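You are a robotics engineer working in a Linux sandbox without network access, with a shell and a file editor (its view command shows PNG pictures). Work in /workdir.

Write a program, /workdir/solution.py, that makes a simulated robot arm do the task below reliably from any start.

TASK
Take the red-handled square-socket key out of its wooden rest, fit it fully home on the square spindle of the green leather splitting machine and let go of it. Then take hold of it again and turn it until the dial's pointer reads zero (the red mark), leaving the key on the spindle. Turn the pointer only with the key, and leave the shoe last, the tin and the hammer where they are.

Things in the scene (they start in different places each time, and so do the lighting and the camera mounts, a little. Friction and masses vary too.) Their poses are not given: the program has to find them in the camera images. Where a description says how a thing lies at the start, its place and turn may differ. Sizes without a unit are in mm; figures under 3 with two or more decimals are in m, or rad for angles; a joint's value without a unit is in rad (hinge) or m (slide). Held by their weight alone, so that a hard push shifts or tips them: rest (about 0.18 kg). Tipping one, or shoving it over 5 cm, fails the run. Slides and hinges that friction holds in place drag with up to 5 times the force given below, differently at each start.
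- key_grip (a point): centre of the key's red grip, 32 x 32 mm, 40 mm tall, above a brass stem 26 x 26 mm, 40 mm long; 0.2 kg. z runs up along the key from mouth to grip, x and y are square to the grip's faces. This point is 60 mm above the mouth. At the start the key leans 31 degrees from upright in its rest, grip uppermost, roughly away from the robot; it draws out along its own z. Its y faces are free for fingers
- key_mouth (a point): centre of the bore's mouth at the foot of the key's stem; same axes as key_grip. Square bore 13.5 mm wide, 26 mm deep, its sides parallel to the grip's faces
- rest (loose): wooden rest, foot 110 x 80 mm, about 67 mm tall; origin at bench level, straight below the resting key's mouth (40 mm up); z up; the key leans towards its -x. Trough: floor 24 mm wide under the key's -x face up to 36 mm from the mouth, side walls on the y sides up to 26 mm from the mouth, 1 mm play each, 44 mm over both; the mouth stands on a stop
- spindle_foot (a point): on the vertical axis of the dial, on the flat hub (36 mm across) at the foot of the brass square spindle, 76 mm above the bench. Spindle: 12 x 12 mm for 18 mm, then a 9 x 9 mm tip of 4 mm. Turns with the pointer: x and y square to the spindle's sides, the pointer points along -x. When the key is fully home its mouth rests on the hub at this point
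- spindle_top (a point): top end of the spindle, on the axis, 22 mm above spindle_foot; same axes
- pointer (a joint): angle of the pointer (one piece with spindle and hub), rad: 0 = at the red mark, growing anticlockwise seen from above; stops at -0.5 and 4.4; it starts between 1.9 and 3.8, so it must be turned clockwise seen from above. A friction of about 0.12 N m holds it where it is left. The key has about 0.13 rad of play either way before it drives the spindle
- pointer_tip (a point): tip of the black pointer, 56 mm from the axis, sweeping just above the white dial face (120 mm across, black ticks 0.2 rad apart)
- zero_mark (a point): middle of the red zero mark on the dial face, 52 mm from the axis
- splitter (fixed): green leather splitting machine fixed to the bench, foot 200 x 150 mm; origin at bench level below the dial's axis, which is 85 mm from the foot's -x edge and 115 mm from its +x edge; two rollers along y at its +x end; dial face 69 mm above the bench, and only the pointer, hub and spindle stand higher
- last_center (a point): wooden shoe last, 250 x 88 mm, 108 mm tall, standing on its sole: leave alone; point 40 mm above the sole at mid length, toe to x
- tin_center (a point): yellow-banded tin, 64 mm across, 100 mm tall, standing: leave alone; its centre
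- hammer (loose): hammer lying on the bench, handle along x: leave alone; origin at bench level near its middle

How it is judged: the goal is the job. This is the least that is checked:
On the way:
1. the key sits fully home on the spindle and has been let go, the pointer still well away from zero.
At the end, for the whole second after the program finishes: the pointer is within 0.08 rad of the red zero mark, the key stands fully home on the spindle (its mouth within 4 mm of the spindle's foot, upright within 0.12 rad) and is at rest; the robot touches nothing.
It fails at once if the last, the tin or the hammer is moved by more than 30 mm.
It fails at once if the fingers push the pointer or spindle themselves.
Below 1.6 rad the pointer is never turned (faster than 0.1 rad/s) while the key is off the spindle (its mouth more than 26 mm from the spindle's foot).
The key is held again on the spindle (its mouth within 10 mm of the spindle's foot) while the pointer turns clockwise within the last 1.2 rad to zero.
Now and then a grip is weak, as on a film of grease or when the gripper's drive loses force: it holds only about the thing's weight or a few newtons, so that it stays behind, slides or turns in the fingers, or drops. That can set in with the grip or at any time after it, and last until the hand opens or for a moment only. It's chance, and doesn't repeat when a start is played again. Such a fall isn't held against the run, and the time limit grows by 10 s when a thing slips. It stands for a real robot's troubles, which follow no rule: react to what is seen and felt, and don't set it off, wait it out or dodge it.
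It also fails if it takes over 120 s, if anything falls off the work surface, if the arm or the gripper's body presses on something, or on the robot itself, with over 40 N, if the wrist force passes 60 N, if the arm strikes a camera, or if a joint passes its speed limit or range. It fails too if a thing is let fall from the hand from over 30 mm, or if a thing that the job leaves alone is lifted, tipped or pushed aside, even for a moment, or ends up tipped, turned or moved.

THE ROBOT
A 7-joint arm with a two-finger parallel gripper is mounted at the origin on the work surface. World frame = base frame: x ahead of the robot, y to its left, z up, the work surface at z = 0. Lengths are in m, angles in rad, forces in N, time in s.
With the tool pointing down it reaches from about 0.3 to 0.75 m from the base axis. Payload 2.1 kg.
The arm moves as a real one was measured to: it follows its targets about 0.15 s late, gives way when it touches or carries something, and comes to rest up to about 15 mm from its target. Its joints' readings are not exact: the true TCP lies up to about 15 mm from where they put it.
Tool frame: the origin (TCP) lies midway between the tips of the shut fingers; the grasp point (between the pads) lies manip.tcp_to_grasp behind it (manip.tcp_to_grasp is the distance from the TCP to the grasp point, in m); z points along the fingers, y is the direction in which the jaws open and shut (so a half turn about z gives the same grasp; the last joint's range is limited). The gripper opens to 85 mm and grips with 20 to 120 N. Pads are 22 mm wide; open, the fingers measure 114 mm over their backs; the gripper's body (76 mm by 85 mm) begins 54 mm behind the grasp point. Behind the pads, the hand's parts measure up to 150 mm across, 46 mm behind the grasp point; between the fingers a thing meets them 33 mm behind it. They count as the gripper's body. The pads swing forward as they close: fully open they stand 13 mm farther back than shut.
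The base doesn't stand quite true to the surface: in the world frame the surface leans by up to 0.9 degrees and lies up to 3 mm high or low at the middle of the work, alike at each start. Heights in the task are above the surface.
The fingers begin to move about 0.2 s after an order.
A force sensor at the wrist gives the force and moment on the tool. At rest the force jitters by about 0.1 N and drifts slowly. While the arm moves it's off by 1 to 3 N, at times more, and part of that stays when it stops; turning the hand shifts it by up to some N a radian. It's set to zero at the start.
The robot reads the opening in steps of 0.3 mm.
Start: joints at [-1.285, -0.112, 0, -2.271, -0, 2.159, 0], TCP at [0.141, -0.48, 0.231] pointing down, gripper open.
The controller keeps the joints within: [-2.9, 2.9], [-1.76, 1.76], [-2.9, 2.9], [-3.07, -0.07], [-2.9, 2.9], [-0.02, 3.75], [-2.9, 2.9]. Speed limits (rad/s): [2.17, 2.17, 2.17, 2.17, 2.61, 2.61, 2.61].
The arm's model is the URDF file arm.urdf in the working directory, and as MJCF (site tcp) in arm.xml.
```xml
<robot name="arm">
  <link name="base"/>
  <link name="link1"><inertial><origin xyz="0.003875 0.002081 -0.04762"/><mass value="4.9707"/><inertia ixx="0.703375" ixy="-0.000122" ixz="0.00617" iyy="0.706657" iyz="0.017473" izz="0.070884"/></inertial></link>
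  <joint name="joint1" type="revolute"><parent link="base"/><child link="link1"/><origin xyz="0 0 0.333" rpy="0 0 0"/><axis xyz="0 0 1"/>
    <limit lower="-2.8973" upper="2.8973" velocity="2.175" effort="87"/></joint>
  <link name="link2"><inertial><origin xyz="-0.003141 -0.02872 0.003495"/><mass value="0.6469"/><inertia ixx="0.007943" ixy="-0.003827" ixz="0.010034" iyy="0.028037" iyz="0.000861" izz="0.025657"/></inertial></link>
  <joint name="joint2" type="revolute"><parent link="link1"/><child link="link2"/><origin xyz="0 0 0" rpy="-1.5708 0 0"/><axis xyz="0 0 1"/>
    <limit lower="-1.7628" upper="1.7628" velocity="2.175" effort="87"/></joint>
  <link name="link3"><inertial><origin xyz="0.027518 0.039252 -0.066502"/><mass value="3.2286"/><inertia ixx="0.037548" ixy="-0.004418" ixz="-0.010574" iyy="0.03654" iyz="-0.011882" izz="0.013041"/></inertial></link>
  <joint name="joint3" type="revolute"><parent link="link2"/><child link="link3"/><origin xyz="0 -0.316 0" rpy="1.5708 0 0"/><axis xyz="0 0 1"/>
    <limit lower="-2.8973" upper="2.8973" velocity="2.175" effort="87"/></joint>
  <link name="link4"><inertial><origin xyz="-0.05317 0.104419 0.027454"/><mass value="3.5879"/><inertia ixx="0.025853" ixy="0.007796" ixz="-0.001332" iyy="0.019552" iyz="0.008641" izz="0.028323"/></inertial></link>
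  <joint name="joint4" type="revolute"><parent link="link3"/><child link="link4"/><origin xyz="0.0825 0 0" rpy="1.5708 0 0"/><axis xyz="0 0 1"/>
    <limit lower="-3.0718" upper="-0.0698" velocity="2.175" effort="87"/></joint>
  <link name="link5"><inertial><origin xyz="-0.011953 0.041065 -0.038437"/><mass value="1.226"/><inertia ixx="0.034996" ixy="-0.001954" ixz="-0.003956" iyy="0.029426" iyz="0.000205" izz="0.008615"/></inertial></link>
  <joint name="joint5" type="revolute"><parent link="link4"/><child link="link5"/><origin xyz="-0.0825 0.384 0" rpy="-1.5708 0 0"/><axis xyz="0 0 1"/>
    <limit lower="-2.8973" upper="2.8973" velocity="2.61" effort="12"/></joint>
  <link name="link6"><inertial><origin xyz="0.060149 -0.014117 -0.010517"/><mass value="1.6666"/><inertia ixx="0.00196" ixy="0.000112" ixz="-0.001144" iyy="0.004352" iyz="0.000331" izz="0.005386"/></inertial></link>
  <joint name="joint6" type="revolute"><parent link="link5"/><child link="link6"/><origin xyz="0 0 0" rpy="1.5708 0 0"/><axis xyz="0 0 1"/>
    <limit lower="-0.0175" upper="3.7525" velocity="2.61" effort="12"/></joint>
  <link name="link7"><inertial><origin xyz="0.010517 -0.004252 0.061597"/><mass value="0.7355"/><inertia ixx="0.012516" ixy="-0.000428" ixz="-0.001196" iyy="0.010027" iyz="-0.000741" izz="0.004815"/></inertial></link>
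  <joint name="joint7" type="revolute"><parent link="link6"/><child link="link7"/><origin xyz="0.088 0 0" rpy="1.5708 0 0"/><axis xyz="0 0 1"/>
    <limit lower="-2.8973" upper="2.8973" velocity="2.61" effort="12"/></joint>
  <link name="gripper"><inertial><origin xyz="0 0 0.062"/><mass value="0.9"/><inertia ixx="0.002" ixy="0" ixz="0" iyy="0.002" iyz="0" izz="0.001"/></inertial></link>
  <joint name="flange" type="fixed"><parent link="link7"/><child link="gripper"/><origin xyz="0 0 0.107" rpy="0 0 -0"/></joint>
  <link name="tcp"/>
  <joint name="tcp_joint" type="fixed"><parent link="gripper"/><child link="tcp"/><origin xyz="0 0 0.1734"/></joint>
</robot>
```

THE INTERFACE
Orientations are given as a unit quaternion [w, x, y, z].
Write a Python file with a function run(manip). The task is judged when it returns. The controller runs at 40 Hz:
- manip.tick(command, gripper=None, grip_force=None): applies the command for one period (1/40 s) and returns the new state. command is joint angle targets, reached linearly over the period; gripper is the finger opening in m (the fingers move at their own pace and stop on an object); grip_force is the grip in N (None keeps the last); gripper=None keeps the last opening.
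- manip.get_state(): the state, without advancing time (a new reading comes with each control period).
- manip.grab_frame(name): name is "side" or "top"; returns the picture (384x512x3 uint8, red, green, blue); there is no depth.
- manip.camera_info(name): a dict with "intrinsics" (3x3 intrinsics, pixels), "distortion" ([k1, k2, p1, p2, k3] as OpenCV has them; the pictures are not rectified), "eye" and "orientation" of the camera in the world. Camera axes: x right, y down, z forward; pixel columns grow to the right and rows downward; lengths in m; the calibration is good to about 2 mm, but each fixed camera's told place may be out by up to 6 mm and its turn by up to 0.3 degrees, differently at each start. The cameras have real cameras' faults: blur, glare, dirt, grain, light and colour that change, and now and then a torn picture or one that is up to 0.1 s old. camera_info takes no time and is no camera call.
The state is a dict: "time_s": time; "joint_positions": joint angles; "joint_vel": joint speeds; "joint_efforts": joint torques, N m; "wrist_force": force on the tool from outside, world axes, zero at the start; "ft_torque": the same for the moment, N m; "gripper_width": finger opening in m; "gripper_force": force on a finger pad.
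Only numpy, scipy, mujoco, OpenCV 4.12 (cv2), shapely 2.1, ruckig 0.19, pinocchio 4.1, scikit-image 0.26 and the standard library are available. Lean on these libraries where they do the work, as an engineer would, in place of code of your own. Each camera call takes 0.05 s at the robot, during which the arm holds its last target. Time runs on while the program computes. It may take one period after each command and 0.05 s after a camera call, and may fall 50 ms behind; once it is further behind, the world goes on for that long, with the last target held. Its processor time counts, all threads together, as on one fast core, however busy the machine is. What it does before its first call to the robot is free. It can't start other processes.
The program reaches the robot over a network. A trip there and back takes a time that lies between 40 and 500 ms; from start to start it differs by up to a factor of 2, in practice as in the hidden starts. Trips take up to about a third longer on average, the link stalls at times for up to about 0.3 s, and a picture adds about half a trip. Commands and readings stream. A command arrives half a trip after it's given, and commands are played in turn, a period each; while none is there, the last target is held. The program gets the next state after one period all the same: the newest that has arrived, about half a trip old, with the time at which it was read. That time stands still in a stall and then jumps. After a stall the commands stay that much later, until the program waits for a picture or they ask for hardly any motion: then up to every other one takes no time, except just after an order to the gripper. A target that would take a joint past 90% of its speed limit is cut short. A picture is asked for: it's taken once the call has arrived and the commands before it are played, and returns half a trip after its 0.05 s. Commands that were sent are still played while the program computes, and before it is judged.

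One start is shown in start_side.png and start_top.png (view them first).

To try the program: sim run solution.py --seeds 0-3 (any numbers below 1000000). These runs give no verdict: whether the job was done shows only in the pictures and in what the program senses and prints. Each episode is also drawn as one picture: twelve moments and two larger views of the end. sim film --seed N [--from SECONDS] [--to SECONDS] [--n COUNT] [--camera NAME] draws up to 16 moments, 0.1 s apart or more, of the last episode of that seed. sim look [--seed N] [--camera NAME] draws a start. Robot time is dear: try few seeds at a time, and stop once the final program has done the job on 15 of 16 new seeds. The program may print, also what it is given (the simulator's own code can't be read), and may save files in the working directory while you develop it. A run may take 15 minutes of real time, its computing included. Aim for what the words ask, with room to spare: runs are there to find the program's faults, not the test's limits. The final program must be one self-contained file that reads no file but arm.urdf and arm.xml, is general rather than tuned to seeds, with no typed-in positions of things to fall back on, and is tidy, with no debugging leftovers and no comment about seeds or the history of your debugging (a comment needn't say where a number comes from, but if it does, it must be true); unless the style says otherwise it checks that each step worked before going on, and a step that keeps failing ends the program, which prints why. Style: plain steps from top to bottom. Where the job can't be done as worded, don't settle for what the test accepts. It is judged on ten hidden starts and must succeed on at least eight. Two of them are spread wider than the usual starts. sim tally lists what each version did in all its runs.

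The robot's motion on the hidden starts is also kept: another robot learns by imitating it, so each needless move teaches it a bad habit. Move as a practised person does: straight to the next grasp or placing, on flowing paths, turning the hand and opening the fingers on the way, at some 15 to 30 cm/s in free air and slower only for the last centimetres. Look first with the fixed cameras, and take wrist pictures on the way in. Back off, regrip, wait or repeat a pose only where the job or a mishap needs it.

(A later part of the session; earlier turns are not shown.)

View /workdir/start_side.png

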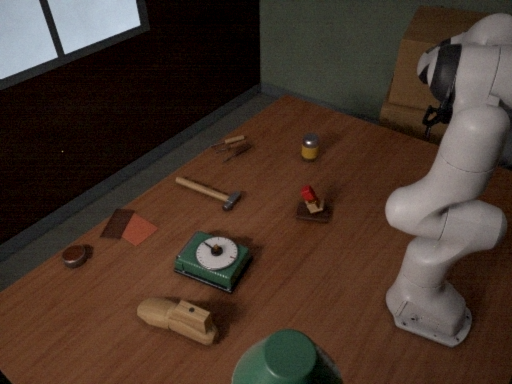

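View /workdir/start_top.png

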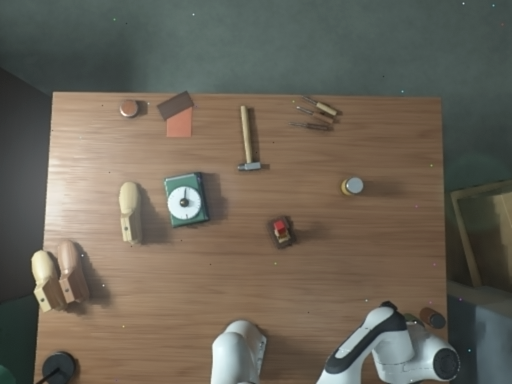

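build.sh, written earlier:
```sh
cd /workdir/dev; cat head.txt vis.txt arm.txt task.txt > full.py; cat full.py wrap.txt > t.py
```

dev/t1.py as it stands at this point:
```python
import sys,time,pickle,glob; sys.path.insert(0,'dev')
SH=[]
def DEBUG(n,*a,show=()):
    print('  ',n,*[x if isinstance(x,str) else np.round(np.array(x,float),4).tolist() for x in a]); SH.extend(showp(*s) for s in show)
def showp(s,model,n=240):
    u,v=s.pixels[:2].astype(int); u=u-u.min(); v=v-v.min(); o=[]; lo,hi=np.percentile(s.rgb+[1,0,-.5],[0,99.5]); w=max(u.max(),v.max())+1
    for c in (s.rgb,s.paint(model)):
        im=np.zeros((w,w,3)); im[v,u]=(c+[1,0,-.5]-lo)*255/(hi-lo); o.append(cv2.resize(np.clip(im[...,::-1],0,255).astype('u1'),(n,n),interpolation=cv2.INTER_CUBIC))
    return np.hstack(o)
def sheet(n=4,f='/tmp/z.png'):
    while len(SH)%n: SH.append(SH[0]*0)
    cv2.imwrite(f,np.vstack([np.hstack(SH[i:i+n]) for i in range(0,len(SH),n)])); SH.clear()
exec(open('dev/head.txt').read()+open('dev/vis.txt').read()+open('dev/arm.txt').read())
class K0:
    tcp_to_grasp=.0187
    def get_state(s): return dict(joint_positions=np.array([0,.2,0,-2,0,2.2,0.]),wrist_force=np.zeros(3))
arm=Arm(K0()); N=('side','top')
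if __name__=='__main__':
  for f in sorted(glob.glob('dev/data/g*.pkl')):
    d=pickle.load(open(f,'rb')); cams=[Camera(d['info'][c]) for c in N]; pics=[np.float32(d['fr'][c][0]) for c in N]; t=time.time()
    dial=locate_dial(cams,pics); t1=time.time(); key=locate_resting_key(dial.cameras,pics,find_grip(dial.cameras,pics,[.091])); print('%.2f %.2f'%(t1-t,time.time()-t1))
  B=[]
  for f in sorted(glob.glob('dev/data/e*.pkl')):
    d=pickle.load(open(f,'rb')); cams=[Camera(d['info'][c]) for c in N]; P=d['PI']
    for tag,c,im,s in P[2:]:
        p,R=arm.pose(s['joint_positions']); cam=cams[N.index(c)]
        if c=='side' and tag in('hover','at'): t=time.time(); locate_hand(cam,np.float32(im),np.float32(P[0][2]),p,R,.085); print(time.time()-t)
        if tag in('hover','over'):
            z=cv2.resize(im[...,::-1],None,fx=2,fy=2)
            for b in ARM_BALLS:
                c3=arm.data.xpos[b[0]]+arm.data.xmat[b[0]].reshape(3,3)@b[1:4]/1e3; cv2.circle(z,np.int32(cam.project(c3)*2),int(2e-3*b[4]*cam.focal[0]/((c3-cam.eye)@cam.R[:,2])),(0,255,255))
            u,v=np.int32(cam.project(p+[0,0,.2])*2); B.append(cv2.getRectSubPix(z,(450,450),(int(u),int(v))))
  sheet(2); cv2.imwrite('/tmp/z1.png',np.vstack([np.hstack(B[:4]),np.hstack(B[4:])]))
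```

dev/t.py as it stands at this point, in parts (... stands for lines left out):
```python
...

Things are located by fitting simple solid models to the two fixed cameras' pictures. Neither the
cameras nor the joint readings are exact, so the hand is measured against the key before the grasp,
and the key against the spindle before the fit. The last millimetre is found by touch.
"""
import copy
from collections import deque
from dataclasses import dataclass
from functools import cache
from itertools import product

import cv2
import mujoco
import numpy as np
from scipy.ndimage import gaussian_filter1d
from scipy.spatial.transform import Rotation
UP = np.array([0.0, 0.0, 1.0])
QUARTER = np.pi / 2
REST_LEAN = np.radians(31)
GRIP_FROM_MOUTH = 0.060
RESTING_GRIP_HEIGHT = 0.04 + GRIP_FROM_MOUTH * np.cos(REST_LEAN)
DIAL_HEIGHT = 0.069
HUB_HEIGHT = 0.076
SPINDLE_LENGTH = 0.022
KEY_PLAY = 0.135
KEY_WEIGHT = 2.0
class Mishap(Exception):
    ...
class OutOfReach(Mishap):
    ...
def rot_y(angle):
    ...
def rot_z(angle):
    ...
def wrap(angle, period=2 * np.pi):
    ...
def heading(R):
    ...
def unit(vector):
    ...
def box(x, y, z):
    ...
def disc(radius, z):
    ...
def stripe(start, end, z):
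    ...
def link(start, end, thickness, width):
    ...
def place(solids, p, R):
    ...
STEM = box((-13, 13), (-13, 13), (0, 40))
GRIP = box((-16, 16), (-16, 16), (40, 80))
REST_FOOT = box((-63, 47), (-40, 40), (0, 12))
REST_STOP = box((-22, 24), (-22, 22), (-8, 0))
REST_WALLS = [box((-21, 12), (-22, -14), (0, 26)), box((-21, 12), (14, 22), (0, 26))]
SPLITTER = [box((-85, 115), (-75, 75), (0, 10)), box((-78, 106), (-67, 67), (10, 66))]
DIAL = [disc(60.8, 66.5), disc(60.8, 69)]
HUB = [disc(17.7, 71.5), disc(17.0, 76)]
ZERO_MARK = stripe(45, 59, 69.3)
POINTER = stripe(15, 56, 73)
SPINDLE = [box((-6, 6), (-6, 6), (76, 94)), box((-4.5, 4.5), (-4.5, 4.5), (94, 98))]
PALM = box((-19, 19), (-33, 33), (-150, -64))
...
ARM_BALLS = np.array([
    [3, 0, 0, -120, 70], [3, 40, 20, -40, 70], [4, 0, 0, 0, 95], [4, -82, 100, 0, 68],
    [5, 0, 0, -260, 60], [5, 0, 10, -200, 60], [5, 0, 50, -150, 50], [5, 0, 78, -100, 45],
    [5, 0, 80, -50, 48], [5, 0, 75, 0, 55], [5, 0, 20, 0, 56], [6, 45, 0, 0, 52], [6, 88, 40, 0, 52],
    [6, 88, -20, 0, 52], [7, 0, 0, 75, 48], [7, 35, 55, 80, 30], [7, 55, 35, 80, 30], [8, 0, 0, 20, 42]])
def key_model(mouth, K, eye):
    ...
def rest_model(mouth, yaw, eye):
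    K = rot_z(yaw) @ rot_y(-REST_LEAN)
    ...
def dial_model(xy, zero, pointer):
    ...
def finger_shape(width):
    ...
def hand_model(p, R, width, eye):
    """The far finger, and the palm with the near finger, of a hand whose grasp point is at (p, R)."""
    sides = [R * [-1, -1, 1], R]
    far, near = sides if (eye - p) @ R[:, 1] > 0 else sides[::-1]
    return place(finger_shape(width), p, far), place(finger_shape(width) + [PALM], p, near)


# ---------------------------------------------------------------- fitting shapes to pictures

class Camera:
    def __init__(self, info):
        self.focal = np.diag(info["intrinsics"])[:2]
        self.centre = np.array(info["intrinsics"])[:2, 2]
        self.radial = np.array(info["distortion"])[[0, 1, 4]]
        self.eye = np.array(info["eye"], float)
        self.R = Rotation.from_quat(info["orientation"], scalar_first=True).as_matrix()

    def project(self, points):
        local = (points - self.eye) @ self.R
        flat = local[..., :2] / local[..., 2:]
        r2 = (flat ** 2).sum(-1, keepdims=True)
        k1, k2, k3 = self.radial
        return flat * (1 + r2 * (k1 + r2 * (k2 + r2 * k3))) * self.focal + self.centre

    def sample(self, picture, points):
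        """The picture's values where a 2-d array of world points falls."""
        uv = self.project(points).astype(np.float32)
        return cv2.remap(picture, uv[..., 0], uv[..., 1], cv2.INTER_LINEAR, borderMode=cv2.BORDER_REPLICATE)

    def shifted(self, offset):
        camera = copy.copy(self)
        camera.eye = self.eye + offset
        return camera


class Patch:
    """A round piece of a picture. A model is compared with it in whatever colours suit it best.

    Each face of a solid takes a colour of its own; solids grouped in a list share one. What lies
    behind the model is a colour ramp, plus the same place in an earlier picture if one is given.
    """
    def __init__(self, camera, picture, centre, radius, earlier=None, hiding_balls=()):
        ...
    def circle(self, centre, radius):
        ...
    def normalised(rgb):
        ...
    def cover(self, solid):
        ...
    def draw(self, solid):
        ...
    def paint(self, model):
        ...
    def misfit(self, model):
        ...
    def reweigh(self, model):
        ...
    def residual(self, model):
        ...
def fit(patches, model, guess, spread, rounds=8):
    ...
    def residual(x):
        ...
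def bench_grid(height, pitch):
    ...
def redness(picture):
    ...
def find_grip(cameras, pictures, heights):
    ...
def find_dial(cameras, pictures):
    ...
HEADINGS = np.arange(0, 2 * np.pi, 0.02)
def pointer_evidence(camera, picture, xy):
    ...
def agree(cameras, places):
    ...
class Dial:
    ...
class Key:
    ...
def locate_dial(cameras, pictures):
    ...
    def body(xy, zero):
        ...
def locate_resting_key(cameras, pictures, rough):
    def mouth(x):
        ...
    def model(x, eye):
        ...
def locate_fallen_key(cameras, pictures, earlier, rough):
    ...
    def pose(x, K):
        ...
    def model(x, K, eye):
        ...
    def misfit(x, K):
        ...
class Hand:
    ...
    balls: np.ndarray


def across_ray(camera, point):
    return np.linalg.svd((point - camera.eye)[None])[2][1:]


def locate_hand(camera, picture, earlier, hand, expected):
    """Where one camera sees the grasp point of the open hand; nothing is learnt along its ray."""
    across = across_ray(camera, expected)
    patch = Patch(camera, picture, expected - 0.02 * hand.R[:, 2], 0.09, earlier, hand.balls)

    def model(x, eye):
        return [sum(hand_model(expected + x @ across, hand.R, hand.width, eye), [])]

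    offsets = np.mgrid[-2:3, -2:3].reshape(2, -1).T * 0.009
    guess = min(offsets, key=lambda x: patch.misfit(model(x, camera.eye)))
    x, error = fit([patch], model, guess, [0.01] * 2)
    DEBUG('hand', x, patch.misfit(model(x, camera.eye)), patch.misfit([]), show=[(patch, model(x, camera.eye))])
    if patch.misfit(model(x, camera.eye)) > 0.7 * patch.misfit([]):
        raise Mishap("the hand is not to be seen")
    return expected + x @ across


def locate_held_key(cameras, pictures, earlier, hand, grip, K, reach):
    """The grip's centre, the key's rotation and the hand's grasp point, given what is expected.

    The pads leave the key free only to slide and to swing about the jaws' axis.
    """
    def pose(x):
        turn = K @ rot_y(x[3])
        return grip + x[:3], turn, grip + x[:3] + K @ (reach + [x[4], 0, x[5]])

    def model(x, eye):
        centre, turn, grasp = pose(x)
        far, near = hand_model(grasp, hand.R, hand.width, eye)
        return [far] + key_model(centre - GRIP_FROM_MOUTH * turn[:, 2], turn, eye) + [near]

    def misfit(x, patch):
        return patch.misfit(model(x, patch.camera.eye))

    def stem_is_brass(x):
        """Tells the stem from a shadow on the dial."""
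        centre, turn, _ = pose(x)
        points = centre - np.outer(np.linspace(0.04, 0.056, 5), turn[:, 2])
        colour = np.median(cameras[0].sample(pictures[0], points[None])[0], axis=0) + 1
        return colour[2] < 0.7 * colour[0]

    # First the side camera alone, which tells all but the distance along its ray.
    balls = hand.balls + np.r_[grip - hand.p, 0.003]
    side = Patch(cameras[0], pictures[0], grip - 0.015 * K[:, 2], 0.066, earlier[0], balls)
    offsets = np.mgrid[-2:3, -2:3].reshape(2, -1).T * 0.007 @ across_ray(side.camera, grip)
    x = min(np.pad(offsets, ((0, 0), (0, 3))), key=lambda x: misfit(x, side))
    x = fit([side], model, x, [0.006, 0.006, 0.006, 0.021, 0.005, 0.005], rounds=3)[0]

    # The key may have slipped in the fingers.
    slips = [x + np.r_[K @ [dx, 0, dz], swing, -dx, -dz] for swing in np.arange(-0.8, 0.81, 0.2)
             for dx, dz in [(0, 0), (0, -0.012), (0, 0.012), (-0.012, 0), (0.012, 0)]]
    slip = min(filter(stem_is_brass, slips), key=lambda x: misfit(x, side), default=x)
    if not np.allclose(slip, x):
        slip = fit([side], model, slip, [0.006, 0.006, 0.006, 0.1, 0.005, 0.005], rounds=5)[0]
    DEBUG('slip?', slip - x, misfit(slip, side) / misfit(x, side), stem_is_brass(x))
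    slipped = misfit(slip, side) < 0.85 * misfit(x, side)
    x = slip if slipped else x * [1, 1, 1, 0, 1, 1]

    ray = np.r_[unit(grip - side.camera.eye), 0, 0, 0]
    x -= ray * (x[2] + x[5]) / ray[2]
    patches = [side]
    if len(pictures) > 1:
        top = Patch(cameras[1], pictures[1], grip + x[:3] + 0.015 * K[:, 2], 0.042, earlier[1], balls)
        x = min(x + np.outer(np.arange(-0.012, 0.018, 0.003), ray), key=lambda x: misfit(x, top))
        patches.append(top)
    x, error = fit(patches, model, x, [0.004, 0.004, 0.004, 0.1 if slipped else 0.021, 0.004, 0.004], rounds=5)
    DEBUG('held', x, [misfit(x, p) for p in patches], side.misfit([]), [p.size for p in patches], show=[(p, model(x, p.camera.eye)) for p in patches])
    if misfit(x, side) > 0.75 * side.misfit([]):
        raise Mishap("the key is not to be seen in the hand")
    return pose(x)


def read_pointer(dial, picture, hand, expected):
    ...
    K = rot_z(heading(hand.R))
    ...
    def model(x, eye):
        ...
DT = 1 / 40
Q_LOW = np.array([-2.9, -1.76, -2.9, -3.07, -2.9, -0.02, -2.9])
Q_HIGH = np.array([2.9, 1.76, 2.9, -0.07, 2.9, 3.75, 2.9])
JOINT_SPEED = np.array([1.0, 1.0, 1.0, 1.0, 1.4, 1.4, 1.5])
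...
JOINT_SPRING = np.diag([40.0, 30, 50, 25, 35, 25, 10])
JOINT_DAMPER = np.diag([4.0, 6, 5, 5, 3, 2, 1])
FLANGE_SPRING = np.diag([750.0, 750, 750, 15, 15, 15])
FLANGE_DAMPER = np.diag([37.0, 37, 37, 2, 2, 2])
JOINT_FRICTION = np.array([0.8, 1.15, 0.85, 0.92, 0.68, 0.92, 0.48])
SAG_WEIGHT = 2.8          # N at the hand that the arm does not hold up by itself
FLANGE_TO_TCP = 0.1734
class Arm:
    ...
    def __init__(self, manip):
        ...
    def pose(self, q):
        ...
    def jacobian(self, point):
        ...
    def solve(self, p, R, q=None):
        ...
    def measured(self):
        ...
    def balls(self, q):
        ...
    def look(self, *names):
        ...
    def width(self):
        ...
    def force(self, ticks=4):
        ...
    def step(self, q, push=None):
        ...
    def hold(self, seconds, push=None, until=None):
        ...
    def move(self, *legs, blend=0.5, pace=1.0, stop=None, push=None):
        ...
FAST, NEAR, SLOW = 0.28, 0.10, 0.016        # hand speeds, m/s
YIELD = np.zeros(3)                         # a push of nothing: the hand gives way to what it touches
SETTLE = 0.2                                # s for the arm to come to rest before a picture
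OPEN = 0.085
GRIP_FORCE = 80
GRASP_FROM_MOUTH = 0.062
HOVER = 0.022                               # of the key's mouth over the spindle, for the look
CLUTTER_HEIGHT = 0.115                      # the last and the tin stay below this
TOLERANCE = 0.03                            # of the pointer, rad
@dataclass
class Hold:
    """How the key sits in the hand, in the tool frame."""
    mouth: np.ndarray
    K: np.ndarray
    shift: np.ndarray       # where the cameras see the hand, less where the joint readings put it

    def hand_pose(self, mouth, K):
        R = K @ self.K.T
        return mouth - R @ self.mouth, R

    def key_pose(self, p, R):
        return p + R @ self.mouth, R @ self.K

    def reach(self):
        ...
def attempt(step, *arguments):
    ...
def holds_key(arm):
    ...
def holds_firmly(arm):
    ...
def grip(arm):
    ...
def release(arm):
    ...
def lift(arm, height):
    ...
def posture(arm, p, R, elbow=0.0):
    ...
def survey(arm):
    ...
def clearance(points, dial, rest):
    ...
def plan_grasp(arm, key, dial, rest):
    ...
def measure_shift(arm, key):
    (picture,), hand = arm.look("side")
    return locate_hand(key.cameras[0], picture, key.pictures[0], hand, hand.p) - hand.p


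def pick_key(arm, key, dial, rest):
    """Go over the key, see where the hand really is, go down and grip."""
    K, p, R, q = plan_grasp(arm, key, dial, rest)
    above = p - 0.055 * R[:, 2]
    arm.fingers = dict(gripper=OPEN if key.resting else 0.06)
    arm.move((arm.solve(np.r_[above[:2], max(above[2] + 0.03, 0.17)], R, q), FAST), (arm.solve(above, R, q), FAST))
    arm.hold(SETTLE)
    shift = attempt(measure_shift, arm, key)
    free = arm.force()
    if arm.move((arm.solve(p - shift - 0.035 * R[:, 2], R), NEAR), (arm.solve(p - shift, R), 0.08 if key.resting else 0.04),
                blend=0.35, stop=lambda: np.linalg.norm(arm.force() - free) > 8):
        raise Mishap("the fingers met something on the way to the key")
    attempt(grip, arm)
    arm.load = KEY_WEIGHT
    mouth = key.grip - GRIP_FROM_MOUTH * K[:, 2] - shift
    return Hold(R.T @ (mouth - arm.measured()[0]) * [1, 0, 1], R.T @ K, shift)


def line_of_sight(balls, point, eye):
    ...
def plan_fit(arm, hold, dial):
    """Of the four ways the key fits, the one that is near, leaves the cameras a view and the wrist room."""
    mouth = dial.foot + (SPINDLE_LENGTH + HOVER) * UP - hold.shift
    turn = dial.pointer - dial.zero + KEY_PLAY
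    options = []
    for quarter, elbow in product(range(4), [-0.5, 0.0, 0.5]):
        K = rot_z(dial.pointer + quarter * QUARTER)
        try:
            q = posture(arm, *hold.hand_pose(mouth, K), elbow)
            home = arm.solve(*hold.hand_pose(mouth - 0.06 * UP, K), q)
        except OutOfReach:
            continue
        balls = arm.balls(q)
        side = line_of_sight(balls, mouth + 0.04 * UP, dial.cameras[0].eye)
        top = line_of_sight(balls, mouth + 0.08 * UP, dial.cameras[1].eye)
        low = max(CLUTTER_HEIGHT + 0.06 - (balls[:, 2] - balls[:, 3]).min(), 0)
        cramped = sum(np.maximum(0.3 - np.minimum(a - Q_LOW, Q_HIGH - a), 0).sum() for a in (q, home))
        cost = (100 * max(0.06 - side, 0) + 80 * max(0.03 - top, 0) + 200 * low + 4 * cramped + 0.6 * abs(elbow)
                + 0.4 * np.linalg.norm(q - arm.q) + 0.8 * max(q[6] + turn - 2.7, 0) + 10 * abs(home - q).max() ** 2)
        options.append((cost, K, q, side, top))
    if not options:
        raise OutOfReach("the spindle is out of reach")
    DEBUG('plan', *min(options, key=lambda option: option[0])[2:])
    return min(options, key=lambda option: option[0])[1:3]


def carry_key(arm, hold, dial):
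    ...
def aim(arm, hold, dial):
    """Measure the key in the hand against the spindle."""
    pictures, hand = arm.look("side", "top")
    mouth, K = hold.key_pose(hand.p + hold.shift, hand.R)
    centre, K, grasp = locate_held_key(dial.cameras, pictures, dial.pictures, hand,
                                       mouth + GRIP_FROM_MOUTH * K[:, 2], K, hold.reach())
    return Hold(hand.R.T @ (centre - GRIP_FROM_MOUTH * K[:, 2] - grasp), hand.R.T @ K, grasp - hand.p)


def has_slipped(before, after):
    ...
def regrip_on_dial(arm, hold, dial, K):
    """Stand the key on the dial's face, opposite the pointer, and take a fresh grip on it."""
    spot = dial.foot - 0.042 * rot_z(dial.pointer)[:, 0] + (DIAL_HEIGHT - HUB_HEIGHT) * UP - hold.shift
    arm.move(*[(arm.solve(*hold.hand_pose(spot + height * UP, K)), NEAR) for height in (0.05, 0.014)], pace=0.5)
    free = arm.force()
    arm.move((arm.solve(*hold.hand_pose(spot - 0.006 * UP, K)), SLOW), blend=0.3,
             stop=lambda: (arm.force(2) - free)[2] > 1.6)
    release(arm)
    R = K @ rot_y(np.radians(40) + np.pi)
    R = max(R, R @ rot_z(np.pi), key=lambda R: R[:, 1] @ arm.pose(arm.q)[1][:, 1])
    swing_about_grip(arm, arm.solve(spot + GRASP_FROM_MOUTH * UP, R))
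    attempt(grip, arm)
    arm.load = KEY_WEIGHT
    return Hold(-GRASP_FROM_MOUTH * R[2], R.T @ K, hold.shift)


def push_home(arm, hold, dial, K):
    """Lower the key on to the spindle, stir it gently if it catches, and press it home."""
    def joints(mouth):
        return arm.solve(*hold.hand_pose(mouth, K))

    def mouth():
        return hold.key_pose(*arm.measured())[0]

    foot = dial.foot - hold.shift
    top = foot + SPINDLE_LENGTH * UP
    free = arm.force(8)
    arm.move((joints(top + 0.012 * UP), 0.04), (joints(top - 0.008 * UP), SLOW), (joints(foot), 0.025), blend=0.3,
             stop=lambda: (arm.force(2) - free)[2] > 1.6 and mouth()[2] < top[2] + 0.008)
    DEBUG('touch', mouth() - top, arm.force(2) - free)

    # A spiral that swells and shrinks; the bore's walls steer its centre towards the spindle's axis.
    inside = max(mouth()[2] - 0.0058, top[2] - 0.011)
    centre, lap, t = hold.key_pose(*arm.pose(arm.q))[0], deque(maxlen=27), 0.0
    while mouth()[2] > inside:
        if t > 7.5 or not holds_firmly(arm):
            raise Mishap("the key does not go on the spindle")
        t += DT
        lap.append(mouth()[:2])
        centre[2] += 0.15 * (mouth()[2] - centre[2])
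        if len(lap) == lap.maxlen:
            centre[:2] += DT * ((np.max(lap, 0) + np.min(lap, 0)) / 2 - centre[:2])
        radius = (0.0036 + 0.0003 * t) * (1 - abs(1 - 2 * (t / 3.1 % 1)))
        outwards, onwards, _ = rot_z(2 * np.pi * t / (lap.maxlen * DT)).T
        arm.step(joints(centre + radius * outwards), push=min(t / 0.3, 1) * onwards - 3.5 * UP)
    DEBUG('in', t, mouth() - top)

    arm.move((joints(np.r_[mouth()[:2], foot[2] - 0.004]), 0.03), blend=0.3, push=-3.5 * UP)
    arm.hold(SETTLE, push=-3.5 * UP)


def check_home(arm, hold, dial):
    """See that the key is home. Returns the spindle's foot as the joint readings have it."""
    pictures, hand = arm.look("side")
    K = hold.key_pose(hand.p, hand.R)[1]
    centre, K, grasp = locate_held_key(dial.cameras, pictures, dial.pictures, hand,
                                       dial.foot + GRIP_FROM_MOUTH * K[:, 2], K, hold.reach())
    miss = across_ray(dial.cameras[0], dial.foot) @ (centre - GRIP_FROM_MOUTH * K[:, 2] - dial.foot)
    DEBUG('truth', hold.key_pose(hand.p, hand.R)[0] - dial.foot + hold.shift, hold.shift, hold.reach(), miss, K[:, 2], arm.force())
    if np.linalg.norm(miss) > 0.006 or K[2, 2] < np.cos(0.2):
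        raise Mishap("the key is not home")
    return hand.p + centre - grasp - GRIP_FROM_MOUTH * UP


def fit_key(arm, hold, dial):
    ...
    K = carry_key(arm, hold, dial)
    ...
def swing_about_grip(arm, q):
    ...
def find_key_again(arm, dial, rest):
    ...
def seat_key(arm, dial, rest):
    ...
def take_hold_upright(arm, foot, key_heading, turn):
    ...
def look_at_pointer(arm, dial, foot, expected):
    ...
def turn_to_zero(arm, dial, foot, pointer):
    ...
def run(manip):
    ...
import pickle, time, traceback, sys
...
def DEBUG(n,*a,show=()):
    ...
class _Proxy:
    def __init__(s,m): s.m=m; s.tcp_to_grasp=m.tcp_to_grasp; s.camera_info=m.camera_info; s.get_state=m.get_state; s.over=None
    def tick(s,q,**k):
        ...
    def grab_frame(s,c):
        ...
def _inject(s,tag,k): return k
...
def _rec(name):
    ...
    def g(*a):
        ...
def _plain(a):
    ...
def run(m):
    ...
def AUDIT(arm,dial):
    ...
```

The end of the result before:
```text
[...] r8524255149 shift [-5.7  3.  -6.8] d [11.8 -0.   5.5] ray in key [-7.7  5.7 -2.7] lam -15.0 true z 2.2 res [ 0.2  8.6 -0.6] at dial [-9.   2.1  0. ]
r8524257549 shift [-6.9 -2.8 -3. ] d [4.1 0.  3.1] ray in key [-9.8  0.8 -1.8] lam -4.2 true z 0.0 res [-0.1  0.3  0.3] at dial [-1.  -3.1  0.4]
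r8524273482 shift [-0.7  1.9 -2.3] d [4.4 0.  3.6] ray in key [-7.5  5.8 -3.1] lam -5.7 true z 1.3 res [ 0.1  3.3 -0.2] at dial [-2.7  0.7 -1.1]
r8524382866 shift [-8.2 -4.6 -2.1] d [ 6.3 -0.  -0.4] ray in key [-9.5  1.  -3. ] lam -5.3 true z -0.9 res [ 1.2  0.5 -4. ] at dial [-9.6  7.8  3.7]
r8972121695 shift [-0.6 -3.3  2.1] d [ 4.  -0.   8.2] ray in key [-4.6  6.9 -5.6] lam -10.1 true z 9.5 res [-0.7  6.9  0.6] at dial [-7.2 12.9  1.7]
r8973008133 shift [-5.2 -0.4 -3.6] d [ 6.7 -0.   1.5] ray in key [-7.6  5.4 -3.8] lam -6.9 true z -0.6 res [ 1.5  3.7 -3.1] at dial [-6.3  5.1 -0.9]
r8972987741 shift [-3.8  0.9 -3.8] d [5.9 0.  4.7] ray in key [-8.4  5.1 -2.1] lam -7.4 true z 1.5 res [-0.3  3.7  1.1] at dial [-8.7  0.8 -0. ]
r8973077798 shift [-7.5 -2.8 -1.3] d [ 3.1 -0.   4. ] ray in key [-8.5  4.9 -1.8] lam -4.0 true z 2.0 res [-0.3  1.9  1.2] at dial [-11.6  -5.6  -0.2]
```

```bash
cd /workdir; python - <<'E'
s=open('dev/vis.txt').read()
s=s.replace("ZS = [.0005, .021, 0]\nSHADE = [.7, .55, 2]\n\n\n","").replace("painted - SHADE[0] * np.clip(shade, 0, SHADE[1] * free ** SHADE[2])[:, None] * lit","painted - 0.7 * np.clip(shade, 0, 0.55 * free ** 2)[:, None] * lit").replace("bevelled(13, 3,","bevelled(13, 4,")
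s=s.replace("""    behind the model is a colour ramp, plus the same place in an earlier picture if one is given.
""","""    behind the model is a colour ramp, plus the same place in an earlier picture if one is given,
    and may lie in shadow.
""")
a=s.index("    ray = np.r_[unit(grip - side"); b=s.index("    DEBUG('held'")
s=s[:a]+'''    # The key's height, known from where it was gripped, and the top camera settle the rest.
    ray = np.r_[unit(grip - side.camera.eye), 0, 0, 0]
    x -= ray * (x[2] - 0.001) / ray[2]
    patches = [side]
    if len(pictures) > 1:
        with suppress(Mishap):
            patches.append(Patch(cameras[1], pictures[1], pose(x)[0] + 0.015 * K[:, 2], 0.042, earlier[1], balls))
    height, swing = (0.004, 0.1) if slipped else (0.0007, 0.021)
    x, _ = fit(patches, model, x, [0.004, 0.004, height, swing, 0.004, 0.004], rounds=5)
'''+s[b:]
s=s.replace("reach, rise=(0, -1)):","reach, rise):")
s=s.replace('''    The pads leave the key free only to slide and to swing about the jaws' axis.
''','''    The pads leave the key free only to slide and to swing about the jaws' axis. The unknowns are
    its offset (3), its swing, and how much the reach from the grip to the grasp point differs along
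    its x and z; rise says how much higher the key is per unit of those last two.
''')
s=s.replace('''"""Where one camera sees the grasp point of the open hand; nothing is learnt along its ray."""
    across = across_ray(camera, expected)''','''"""Where one camera sees the grasp point of the open hand."""
    expected = hand.p
    across = across_ray(camera, expected)''').replace("earlier, hand, expected):","earlier, hand):")
s=s.replace("""    return expected + x @ across
""","""    # The distance along the ray is not seen; the joint readings tell the height better than the rest.
    ray, trust = expected - camera.eye, np.array([1, 1, 8])
    return expected + x @ across - ray * (ray * trust @ (x @ across)) / (ray * trust @ ray)
""").replace("> 0.7 * patch.misfit([])","> 0.85 * patch.misfit([])").replace("> 0.75 * side.misfit([])","> 0.85 * side.misfit([])")
open('dev/vis.txt','w').write(s)
s=open('dev/task.txt').read()
s=s.replace("key.pictures[0], hand, hand.p)","key.pictures[0], hand)")
s=s.replace("""put it

    def hand_pose""","""put it
    rise: np.ndarray        # see locate_held_key

    def hand_pose""")
s=s.replace("* [1, 0, 1], R.T @ K, shift)","* [1, 0, 1], R.T @ K, shift, K[2, ::2] - [0, 1])")
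s=s.replace("K, hold.reach())\n    return Hold(hand.R.T @ (centre - GRIP_FROM_MOUTH * K[:, 2] - grasp), hand.R.T @ K, grasp - hand.p)","K, hold.reach(), hold.rise)\n    mouth = centre - GRIP_FROM_MOUTH * K[:, 2]\n    return Hold(hand.R.T @ (mouth - grasp), hand.R.T @ K, grasp - hand.p, np.array([0, -1]))")
s=s.replace("R.T @ K, hold.shift)","R.T @ K, hold.shift, np.zeros(2))").replace("K[:, 2], K, hold.reach())","K[:, 2], K, hold.reach(), np.zeros(2))")
s=s.replace("""        cost = (100 * max(0.06 - side, 0) + 80 * max(0.03 - top, 0) + 200 * low + 4 * cramped + 0.6 * abs(elbow)
                + 0.4 * np.linalg.norm(q - arm.q) + 0.8 * max(q[6] + turn - 2.7, 0) + 10 * abs(home - q).max() ** 2)""","""        singular = max(0.5 - abs(q[5] - np.pi), 0)
        cost = (100 * max(0.06 - side, 0) + 50 * np.clip(0.03 - top, 0, 0.04) + 200 * low + 4 * cramped + 6 * singular
                + 0.6 * abs(elbow) + 0.4 * np.linalg.norm(q - arm.q) + 0.8 * max(q[6] + turn - 2.7, 0))""")
s=s.replace("(joints(foot), 0.025)","(joints(foot), 0.02)")
open('dev/task.txt','w').write(s)
E
sed -i 's/^from dataclasses/from contextlib import suppress\nfrom dataclasses/' dev/head.txt
sh dev/build.sh; sim run dev/t.py --seeds 8,10,11,0,12,13 | grep -v -e ' dial ' -e ' rest ' -e drawn; python dev/view.py 6
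```

```text
seed 8: ran (27.82 s, 1.43 s of it while the program computed)
  peaks (forces smoothed over 0.04 s; joint_speed as a share of its limit): {'wrist_N': 13.79, 'joint_speed': 0.49}
  printed:
    r9341623885
    4.1 hand [-0.0063, -0.0044] 0.0301 0.0975
    6.0 plan [0.2748, 0.1141, 0.0, -2.3299, 1.3573, 2.7875, -1.7873] 0.0843 0.0205
    10.1 slip? [0.0, 0.0, 0.0, -0.0, 0.0, 0.0] 1.0 1.0
    10.3 held [-0.0037, -0.0016, -0.0029, -0.0119, 0.0018, 0.005] [0.047, 0.0568] 0.1115 [1517.0, 347.0]
    12.8 touch [-0.0, -0.0002, -0.0145] [0.3447, 0.0646, 0.5248]
    12.8 in 0.0 [-0.0, -0.0002, -0.0145]
    14.0 slip? [0.0, 0.0, 0.0, -0.0, 0.0, 0.0] 1.0 1.0
    14.0 held [0.0017, 0.0015, 0.0008, -0.0272, 0.0018, -0.0027] [0.0234] 0.0876 [1517.0]
    14.0 truth [0.0001, 0.0, 0.0009] [-0.0126, -0.0044, 0.0019] [0.0012, -0.0, 0.0082] [0.0003, 0.0009] [0.0152, 0.0173, 0.9997] [-2.9728, -0.7384, 5.1251]
    19.7 turn 0.0 -2.4715
    20.4 pointer [0.0004, -0.0001] 0.1469 0.0041 exp 0.0 0.1641 [0.0001, 0.0001, 0.0056, 0.0006] 0.1964 0.046
    21.0 turn 0.0 -0.1469
    21.6 pointer [0.0002, 0.0001] 0.0087 0.0051 exp 0.0 0.0041 [0.0001, 0.0001, 0.0052, 0.0007] 0.2402 0.0472
    23.5 pointer [-0.0001, 0.0004] 0.019 0.0012 exp 0.0087 0.0041 [0.0001, 0.0001, 0.0052, 0.0006] 0.2409 0.05
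    Done: the pointer reads +0.019 rad, the key is 1.2 mm off the hub.
    26.4 AUDIT [0.0071, 0.0495]
    end 26.4
seed 10: ran (32.0 s, 1.11 s of it while the program computed)
  peaks (forces smoothed over 0.04 s; joint_speed as a share of its limit): {'wrist_N': 7.93, 'joint_speed': 0.6}
  printed:
    r9342205228
    5.7 hand [0.002, -0.011] 0.0527 0.1614
    7.7 plan [-0.6393, 0.2443, 0.0, -2.0824, 0.8304, 2.0886, -2.1522] 0.1049 0.044
    12.4 slip? [0.0, 0.0, 0.0, -0.0, 0.0, 0.0] 1.0 1.0
    12.5 held [0.0058, 0.0065, 0.0013, -0.0217, 0.0032, 0.0013] [0.0405, 0.0459] 0.1243 [1129.0, 441.0]
    14.7 touch [0.0009, 0.0005, -0.0031] [-0.1393, 0.6753, 1.8984]
    15.9 in 1.25 [0.0018, 0.0011, -0.009]
    17.6 slip? [0.0, 0.0, 0.0, -0.0, 0.0, 0.0] 1.0 1.0
    17.6 held [0.0011, 0.0005, 0.001, -0.0281, 0.0003, -0.0036] [0.0332] 0.0905 [1129.0]
    17.6 truth [0.0018, 0.0003, -0.0015] [-0.0069, 0.0129, 0.0022] [0.0035, -0.0, 0.0041] [-0.0008, 0.0012] [0.0136, 0.0238, 0.9996] [0.437, -0.3361, 1.4414]
    23.3 turn 0.0 -3.0906
    24.0 pointer [-0.0001, 0.0004] 0.296 0.0018 exp 0.0 0.2846 [0.0001, 0.0002, 0.0071, 0.001] 0.2262 0.0435
    24.7 turn 0.0 -0.296
    25.5 pointer [0.0001, 0.0001] -0.0221 0.0021 exp 0.0 -0.0354 [0.0001, 0.0002, 0.0067, 0.001] 0.2674 0.0405
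    27.6 pointer [-0.0001, 0.0004] -0.013 0.0028 exp -0.0221 -0.0354 [0.0001, 0.0002, 0.0074, 0.0009] 0.2775 0.0496
    Done: the pointer reads -0.013 rad, the key is 2.8 mm off the hub.
    30.5 AUDIT [-0.0121, -0.0215]
    end 30.5
seed 11: ran (26.75 s, 1.5 s of it while the program computed)
  peaks (forces smoothed over 0.04 s; joint_speed as a share of its limit): {'wrist_N': 7.71, 'joint_speed': 0.6}
  printed:
    r9342298173
    4.4 hand [-0.0014, -0.0064] 0.0456 0.1337
    6.2 plan [0.2905, 0.0804, 0.0, -2.2919, 0.7527, 2.0125, -2.3089] 0.1038 -0.0417
    10.3 slip? [0.0, 0.0, 0.0, -0.0, 0.0, 0.0] 1.0 1.0
    10.4 held [-0.0016, -0.0008, 0.0009, -0.0229, 0.0021, 0.0023] [0.0453] 0.1281 [1961.0]
    12.2 touch [-0.0001, -0.0001, -0.0019] [0.5156, -1.0709, 2.4358]
    13.2 in 1.1 [0.0003, 0.0017, -0.0078]
    14.9 slip? [0.0, 0.0, 0.0, -0.0, 0.0, 0.0] 1.0 1.0
    15.0 held [0.0035, -0.0029, 0.0012, 0.015, 0.0002, -0.0086] [0.0545] 0.1275 [1793.0]
    15.0 truth [0.0002, 0.0019, 0.0028] [-0.0072, 0.0016, 0.0029] [0.0011, 0.0, 0.0056] [-0.0008, 0.0036] [0.0085, -0.0145, 0.9999] [-0.9854, -0.9736, 6.617]
    20.2 turn 0.0 -2.6369
    20.8 pointer [0.0006, 0.0004] 0.0296 0.0005 exp 0.0 0.0073 [0.0001, 0.0001, 0.0048, 0.0008] 0.2879 0.0774
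    22.8 pointer [0.0004, 0.0011] 0.0448 0.0021 exp 0.0296 0.0073 [0.0001, 0.0001, 0.004, 0.0006] 0.2887 0.0706
    Done: the pointer reads +0.045 rad, the key is 2.1 mm off the hub.
    25.3 AUDIT [0.0355, 0.0232]
    end 25.3
seed 0: ran (26.15 s, 1.43 s of it while the program computed)
  peaks (forces smoothed over 0.04 s; joint_speed as a share of its limit): {'wrist_N': 9.96, 'joint_speed': 0.56}
  printed:
    r9342531650
    4.7 hand [0.0002, -0.0087] 0.0626 0.1424
    6.5 plan [0.1656, -0.0037, 0.0, -2.4188, 0.9401, 2.2259, -2.1542] 0.1046 -0.0288
    10.0 slip? [0.0, 0.0, 0.0, -0.0, 0.0, 0.0] 1.0 1.0
    10.1 held [0.0016, 0.0019, 0.0012, -0.0282, 0.0047, -0.0007] [0.0584] 0.13 [1961.0]
    12.7 touch [-0.0002, -0.0, -0.0191] [0.2129, 0.3142, 0.3799]
    12.7 in 0.0 [-0.0002, -0.0, -0.0191]
    13.7 slip? [0.0, 0.0, 0.0, -0.0, 0.0, 0.0] 1.0 1.0
    13.8 held [0.0017, -0.0011, 0.001, 0.0092, 0.001, -0.0034] [0.0474] 0.1114 [1793.0]
    13.8 truth [-0.0, 0.0002, 0.0015] [-0.0069, 0.0045, 0.0012] [0.0043, -0.0, 0.0028] [0.0001, 0.002] [0.0014, -0.0108, 0.9999] [-4.856, -5.0678, 7.7984]
    18.7 turn 0.0 -2.1708
    19.3 pointer [-0.0003, 0.0004] 0.0457 0.0024 exp 0.0 0.0396 [0.0001, 0.0001, 0.0038, 0.0009] 0.3013 0.0553
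    19.9 turn 0.0 -0.0457
    20.5 pointer [-0.0003, 0.0005] 0.0062 0.0033 exp 0.0 -0.0004 [0.0001, 0.0001, 0.004, 0.0008] 0.3075 0.0574
    22.1 pointer [-0.0003, 0.0006] 0.0099 0.0025 exp 0.0062 -0.0004 [0.0001, 0.0001, 0.0037, 0.0006] 0.3098 0.0549
    Done: the pointer reads +0.010 rad, the key is 2.5 mm off the hub.
    24.8 AUDIT [0.0132, 0.0198]
    end 24.8
seed 12: ran (37.13 s, 1.58 s of it while the program computed)
  peaks (forces smoothed over 0.04 s; joint_speed as a share of its limit): {'wrist_N': 19.68, 'joint_speed': 0.58}
  printed:
    r9399200999
    6.1 hand [-0.0018, -0.0069] 0.0512 0.1282
    7.9 plan [-0.6166, 0.8083, 0.0, -1.1441, 0.4979, 1.4532, -2.3807] 0.1105 0.0442
    12.2 slip? [0.0, 0.0, 0.0, -0.0, 0.0, 0.0] 1.0 1.0
    12.3 held [0.0096, 0.003, 0.0022, -0.0119, 0.0001, -0.0015] [0.0673, 0.0528] 0.1277 [1009.0, 441.0]
    13.9 touch [-0.0003, 0.0005, 0.0029] [0.8434, 0.0753, 1.7482]
    15.6 in 1.725 [0.0024, -0.0021, -0.0031]
    17.4 slip? [0.0, 0.0, 0.0, -0.0, 0.0, 0.0] 1.0 1.0
    17.4 held [0.012, -0.0193, 0.001, 0.0056, 0.0094, -0.001] [0.0549] 0.1094 [1009.0]
    17.4 truth [0.0022, -0.0046, 0.0143] [0.0017, 0.0047, 0.0002] [-0.0004, -0.0, 0.0015] [-0.0051, 0.0134] [-0.0105, 0.0078, 0.9999] [-4.4437, -1.1354, 18.8928]
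    fitting again: the key is not home
    19.5 slip? [0.0, 0.0, 0.0, -0.0, 0.0, 0.0] 1.0 1.0
    19.6 held [-0.0019, 0.0043, 0.0011, -0.0107, 0.003, -0.0004] [0.0687, 0.0397] 0.1388 [1009.0, 441.0]
    21.4 touch [0.0002, -0.0, -0.0048] [-0.3478, -0.1631, 3.1217]
    22.6 in 1.175 [0.0011, -0.0007, -0.0108]
    24.1 slip? [0.0, 0.0, 0.0, -0.0, 0.0, 0.0] 1.0 1.0
    24.1 held [-0.0007, 0.0007, 0.0011, -0.0012, 0.0006, 0.0007] [0.0662] 0.116 [1009.0]
    24.1 truth [0.0014, -0.0014, -0.0008] [0.0002, 0.0061, 0.0012] [0.0026, 0.0, 0.001] [-0.0004, 0.0002] [-0.0016, 0.0003, 1.0] [-0.4093, -0.6598, 4.6532]
    29.2 turn 0.0 -2.5767
    29.8 pointer [0.0002, 0.0003] 0.06 0.0028 exp 0.0 0.0331 [0.0002, 0.0002, 0.0077, 0.0009] 0.2241 0.0583
    30.3 turn 0.0 -0.06
    30.9 pointer [0.0004, 0.0003] 0.0073 0.0027 exp 0.0 -0.0069 [0.0002, 0.0002, 0.0086, 0.0009] 0.2203 0.0615
    32.9 pointer [0.0001, 0.0003] 0.0015 0.0014 exp 0.0073 -0.0069 [0.0002, 0.0002, 0.0081, 0.0008] 0.244 0.0598
    Done: the pointer reads +0.002 rad, the key is 1.4 mm off the hub.
    35.7 AUDIT [-0.0012, 0.0046]
    end 35.7
seed 13: ran (29.67 s, 0.91 s of it while the program computed)
  peaks (forces smoothed over 0.04 s; joint_speed as a share of its limit): {'wrist_N': 6.35, 'joint_speed': 0.61}
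  printed:
    r9406732250
    5.7 hand [0.0007, -0.0055] 0.0373 0.2205
    7.6 plan [-0.6776, 0.2299, 0.0, -2.1072, 0.846, 2.1102, -2.146] 0.1039 0.0456
    12.1 slip? [0.0, 0.0, 0.0, -0.0, 0.0, 0.0] 1.0 1.0
    12.2 held [0.0081, 0.0053, 0.0005, -0.0203, 0.0042, -0.0012] [0.0321, 0.0468] 0.1155 [1129.0, 441.0]
    14.1 touch [0.0005, 0.0003, -0.0009] [0.5288, 0.423, 1.954]
    15.3 in 1.2 [0.0026, -0.0007, -0.0067]
    17.1 slip? [0.0, 0.0, 0.0, -0.0, 0.0, 0.0] 1.0 1.0
    17.1 held [0.0015, -0.0012, 0.0009, -0.0277, -0.001, -0.0003] [0.044] 0.0975 [1129.0]
    17.1 truth [0.0027, -0.0016, -0.0008] [-0.0001, 0.0056, 0.0008] [0.0042, 0.0, 0.0017] [-0.0016, 0.0017] [0.0141, 0.0242, 0.9996] [-0.0851, -0.885, 3.0258]
    22.7 turn 0.0 -2.9402
    23.4 pointer [-0.0002, 0.0011] 0.0088 0.001 exp 0.0 -0.0175 [0.0002, 0.0002, 0.0091, 0.0012] 0.2564 0.0562
    25.4 pointer [0.0, 0.0007] 0.002 0.002 exp 0.0088 -0.0175 [0.0002, 0.0002, 0.0088, 0.0008] 0.259 0.0581
    Done: the pointer reads +0.002 rad, the key is 2.0 mm off the hub.
    28.2 AUDIT [0.0051, -0.0157]
    end 28.2
6 run
['r9342531650', 'r9342298173', 'r9342205228', 'r9341623885', 'r9406732250', 'r9399200999']
```

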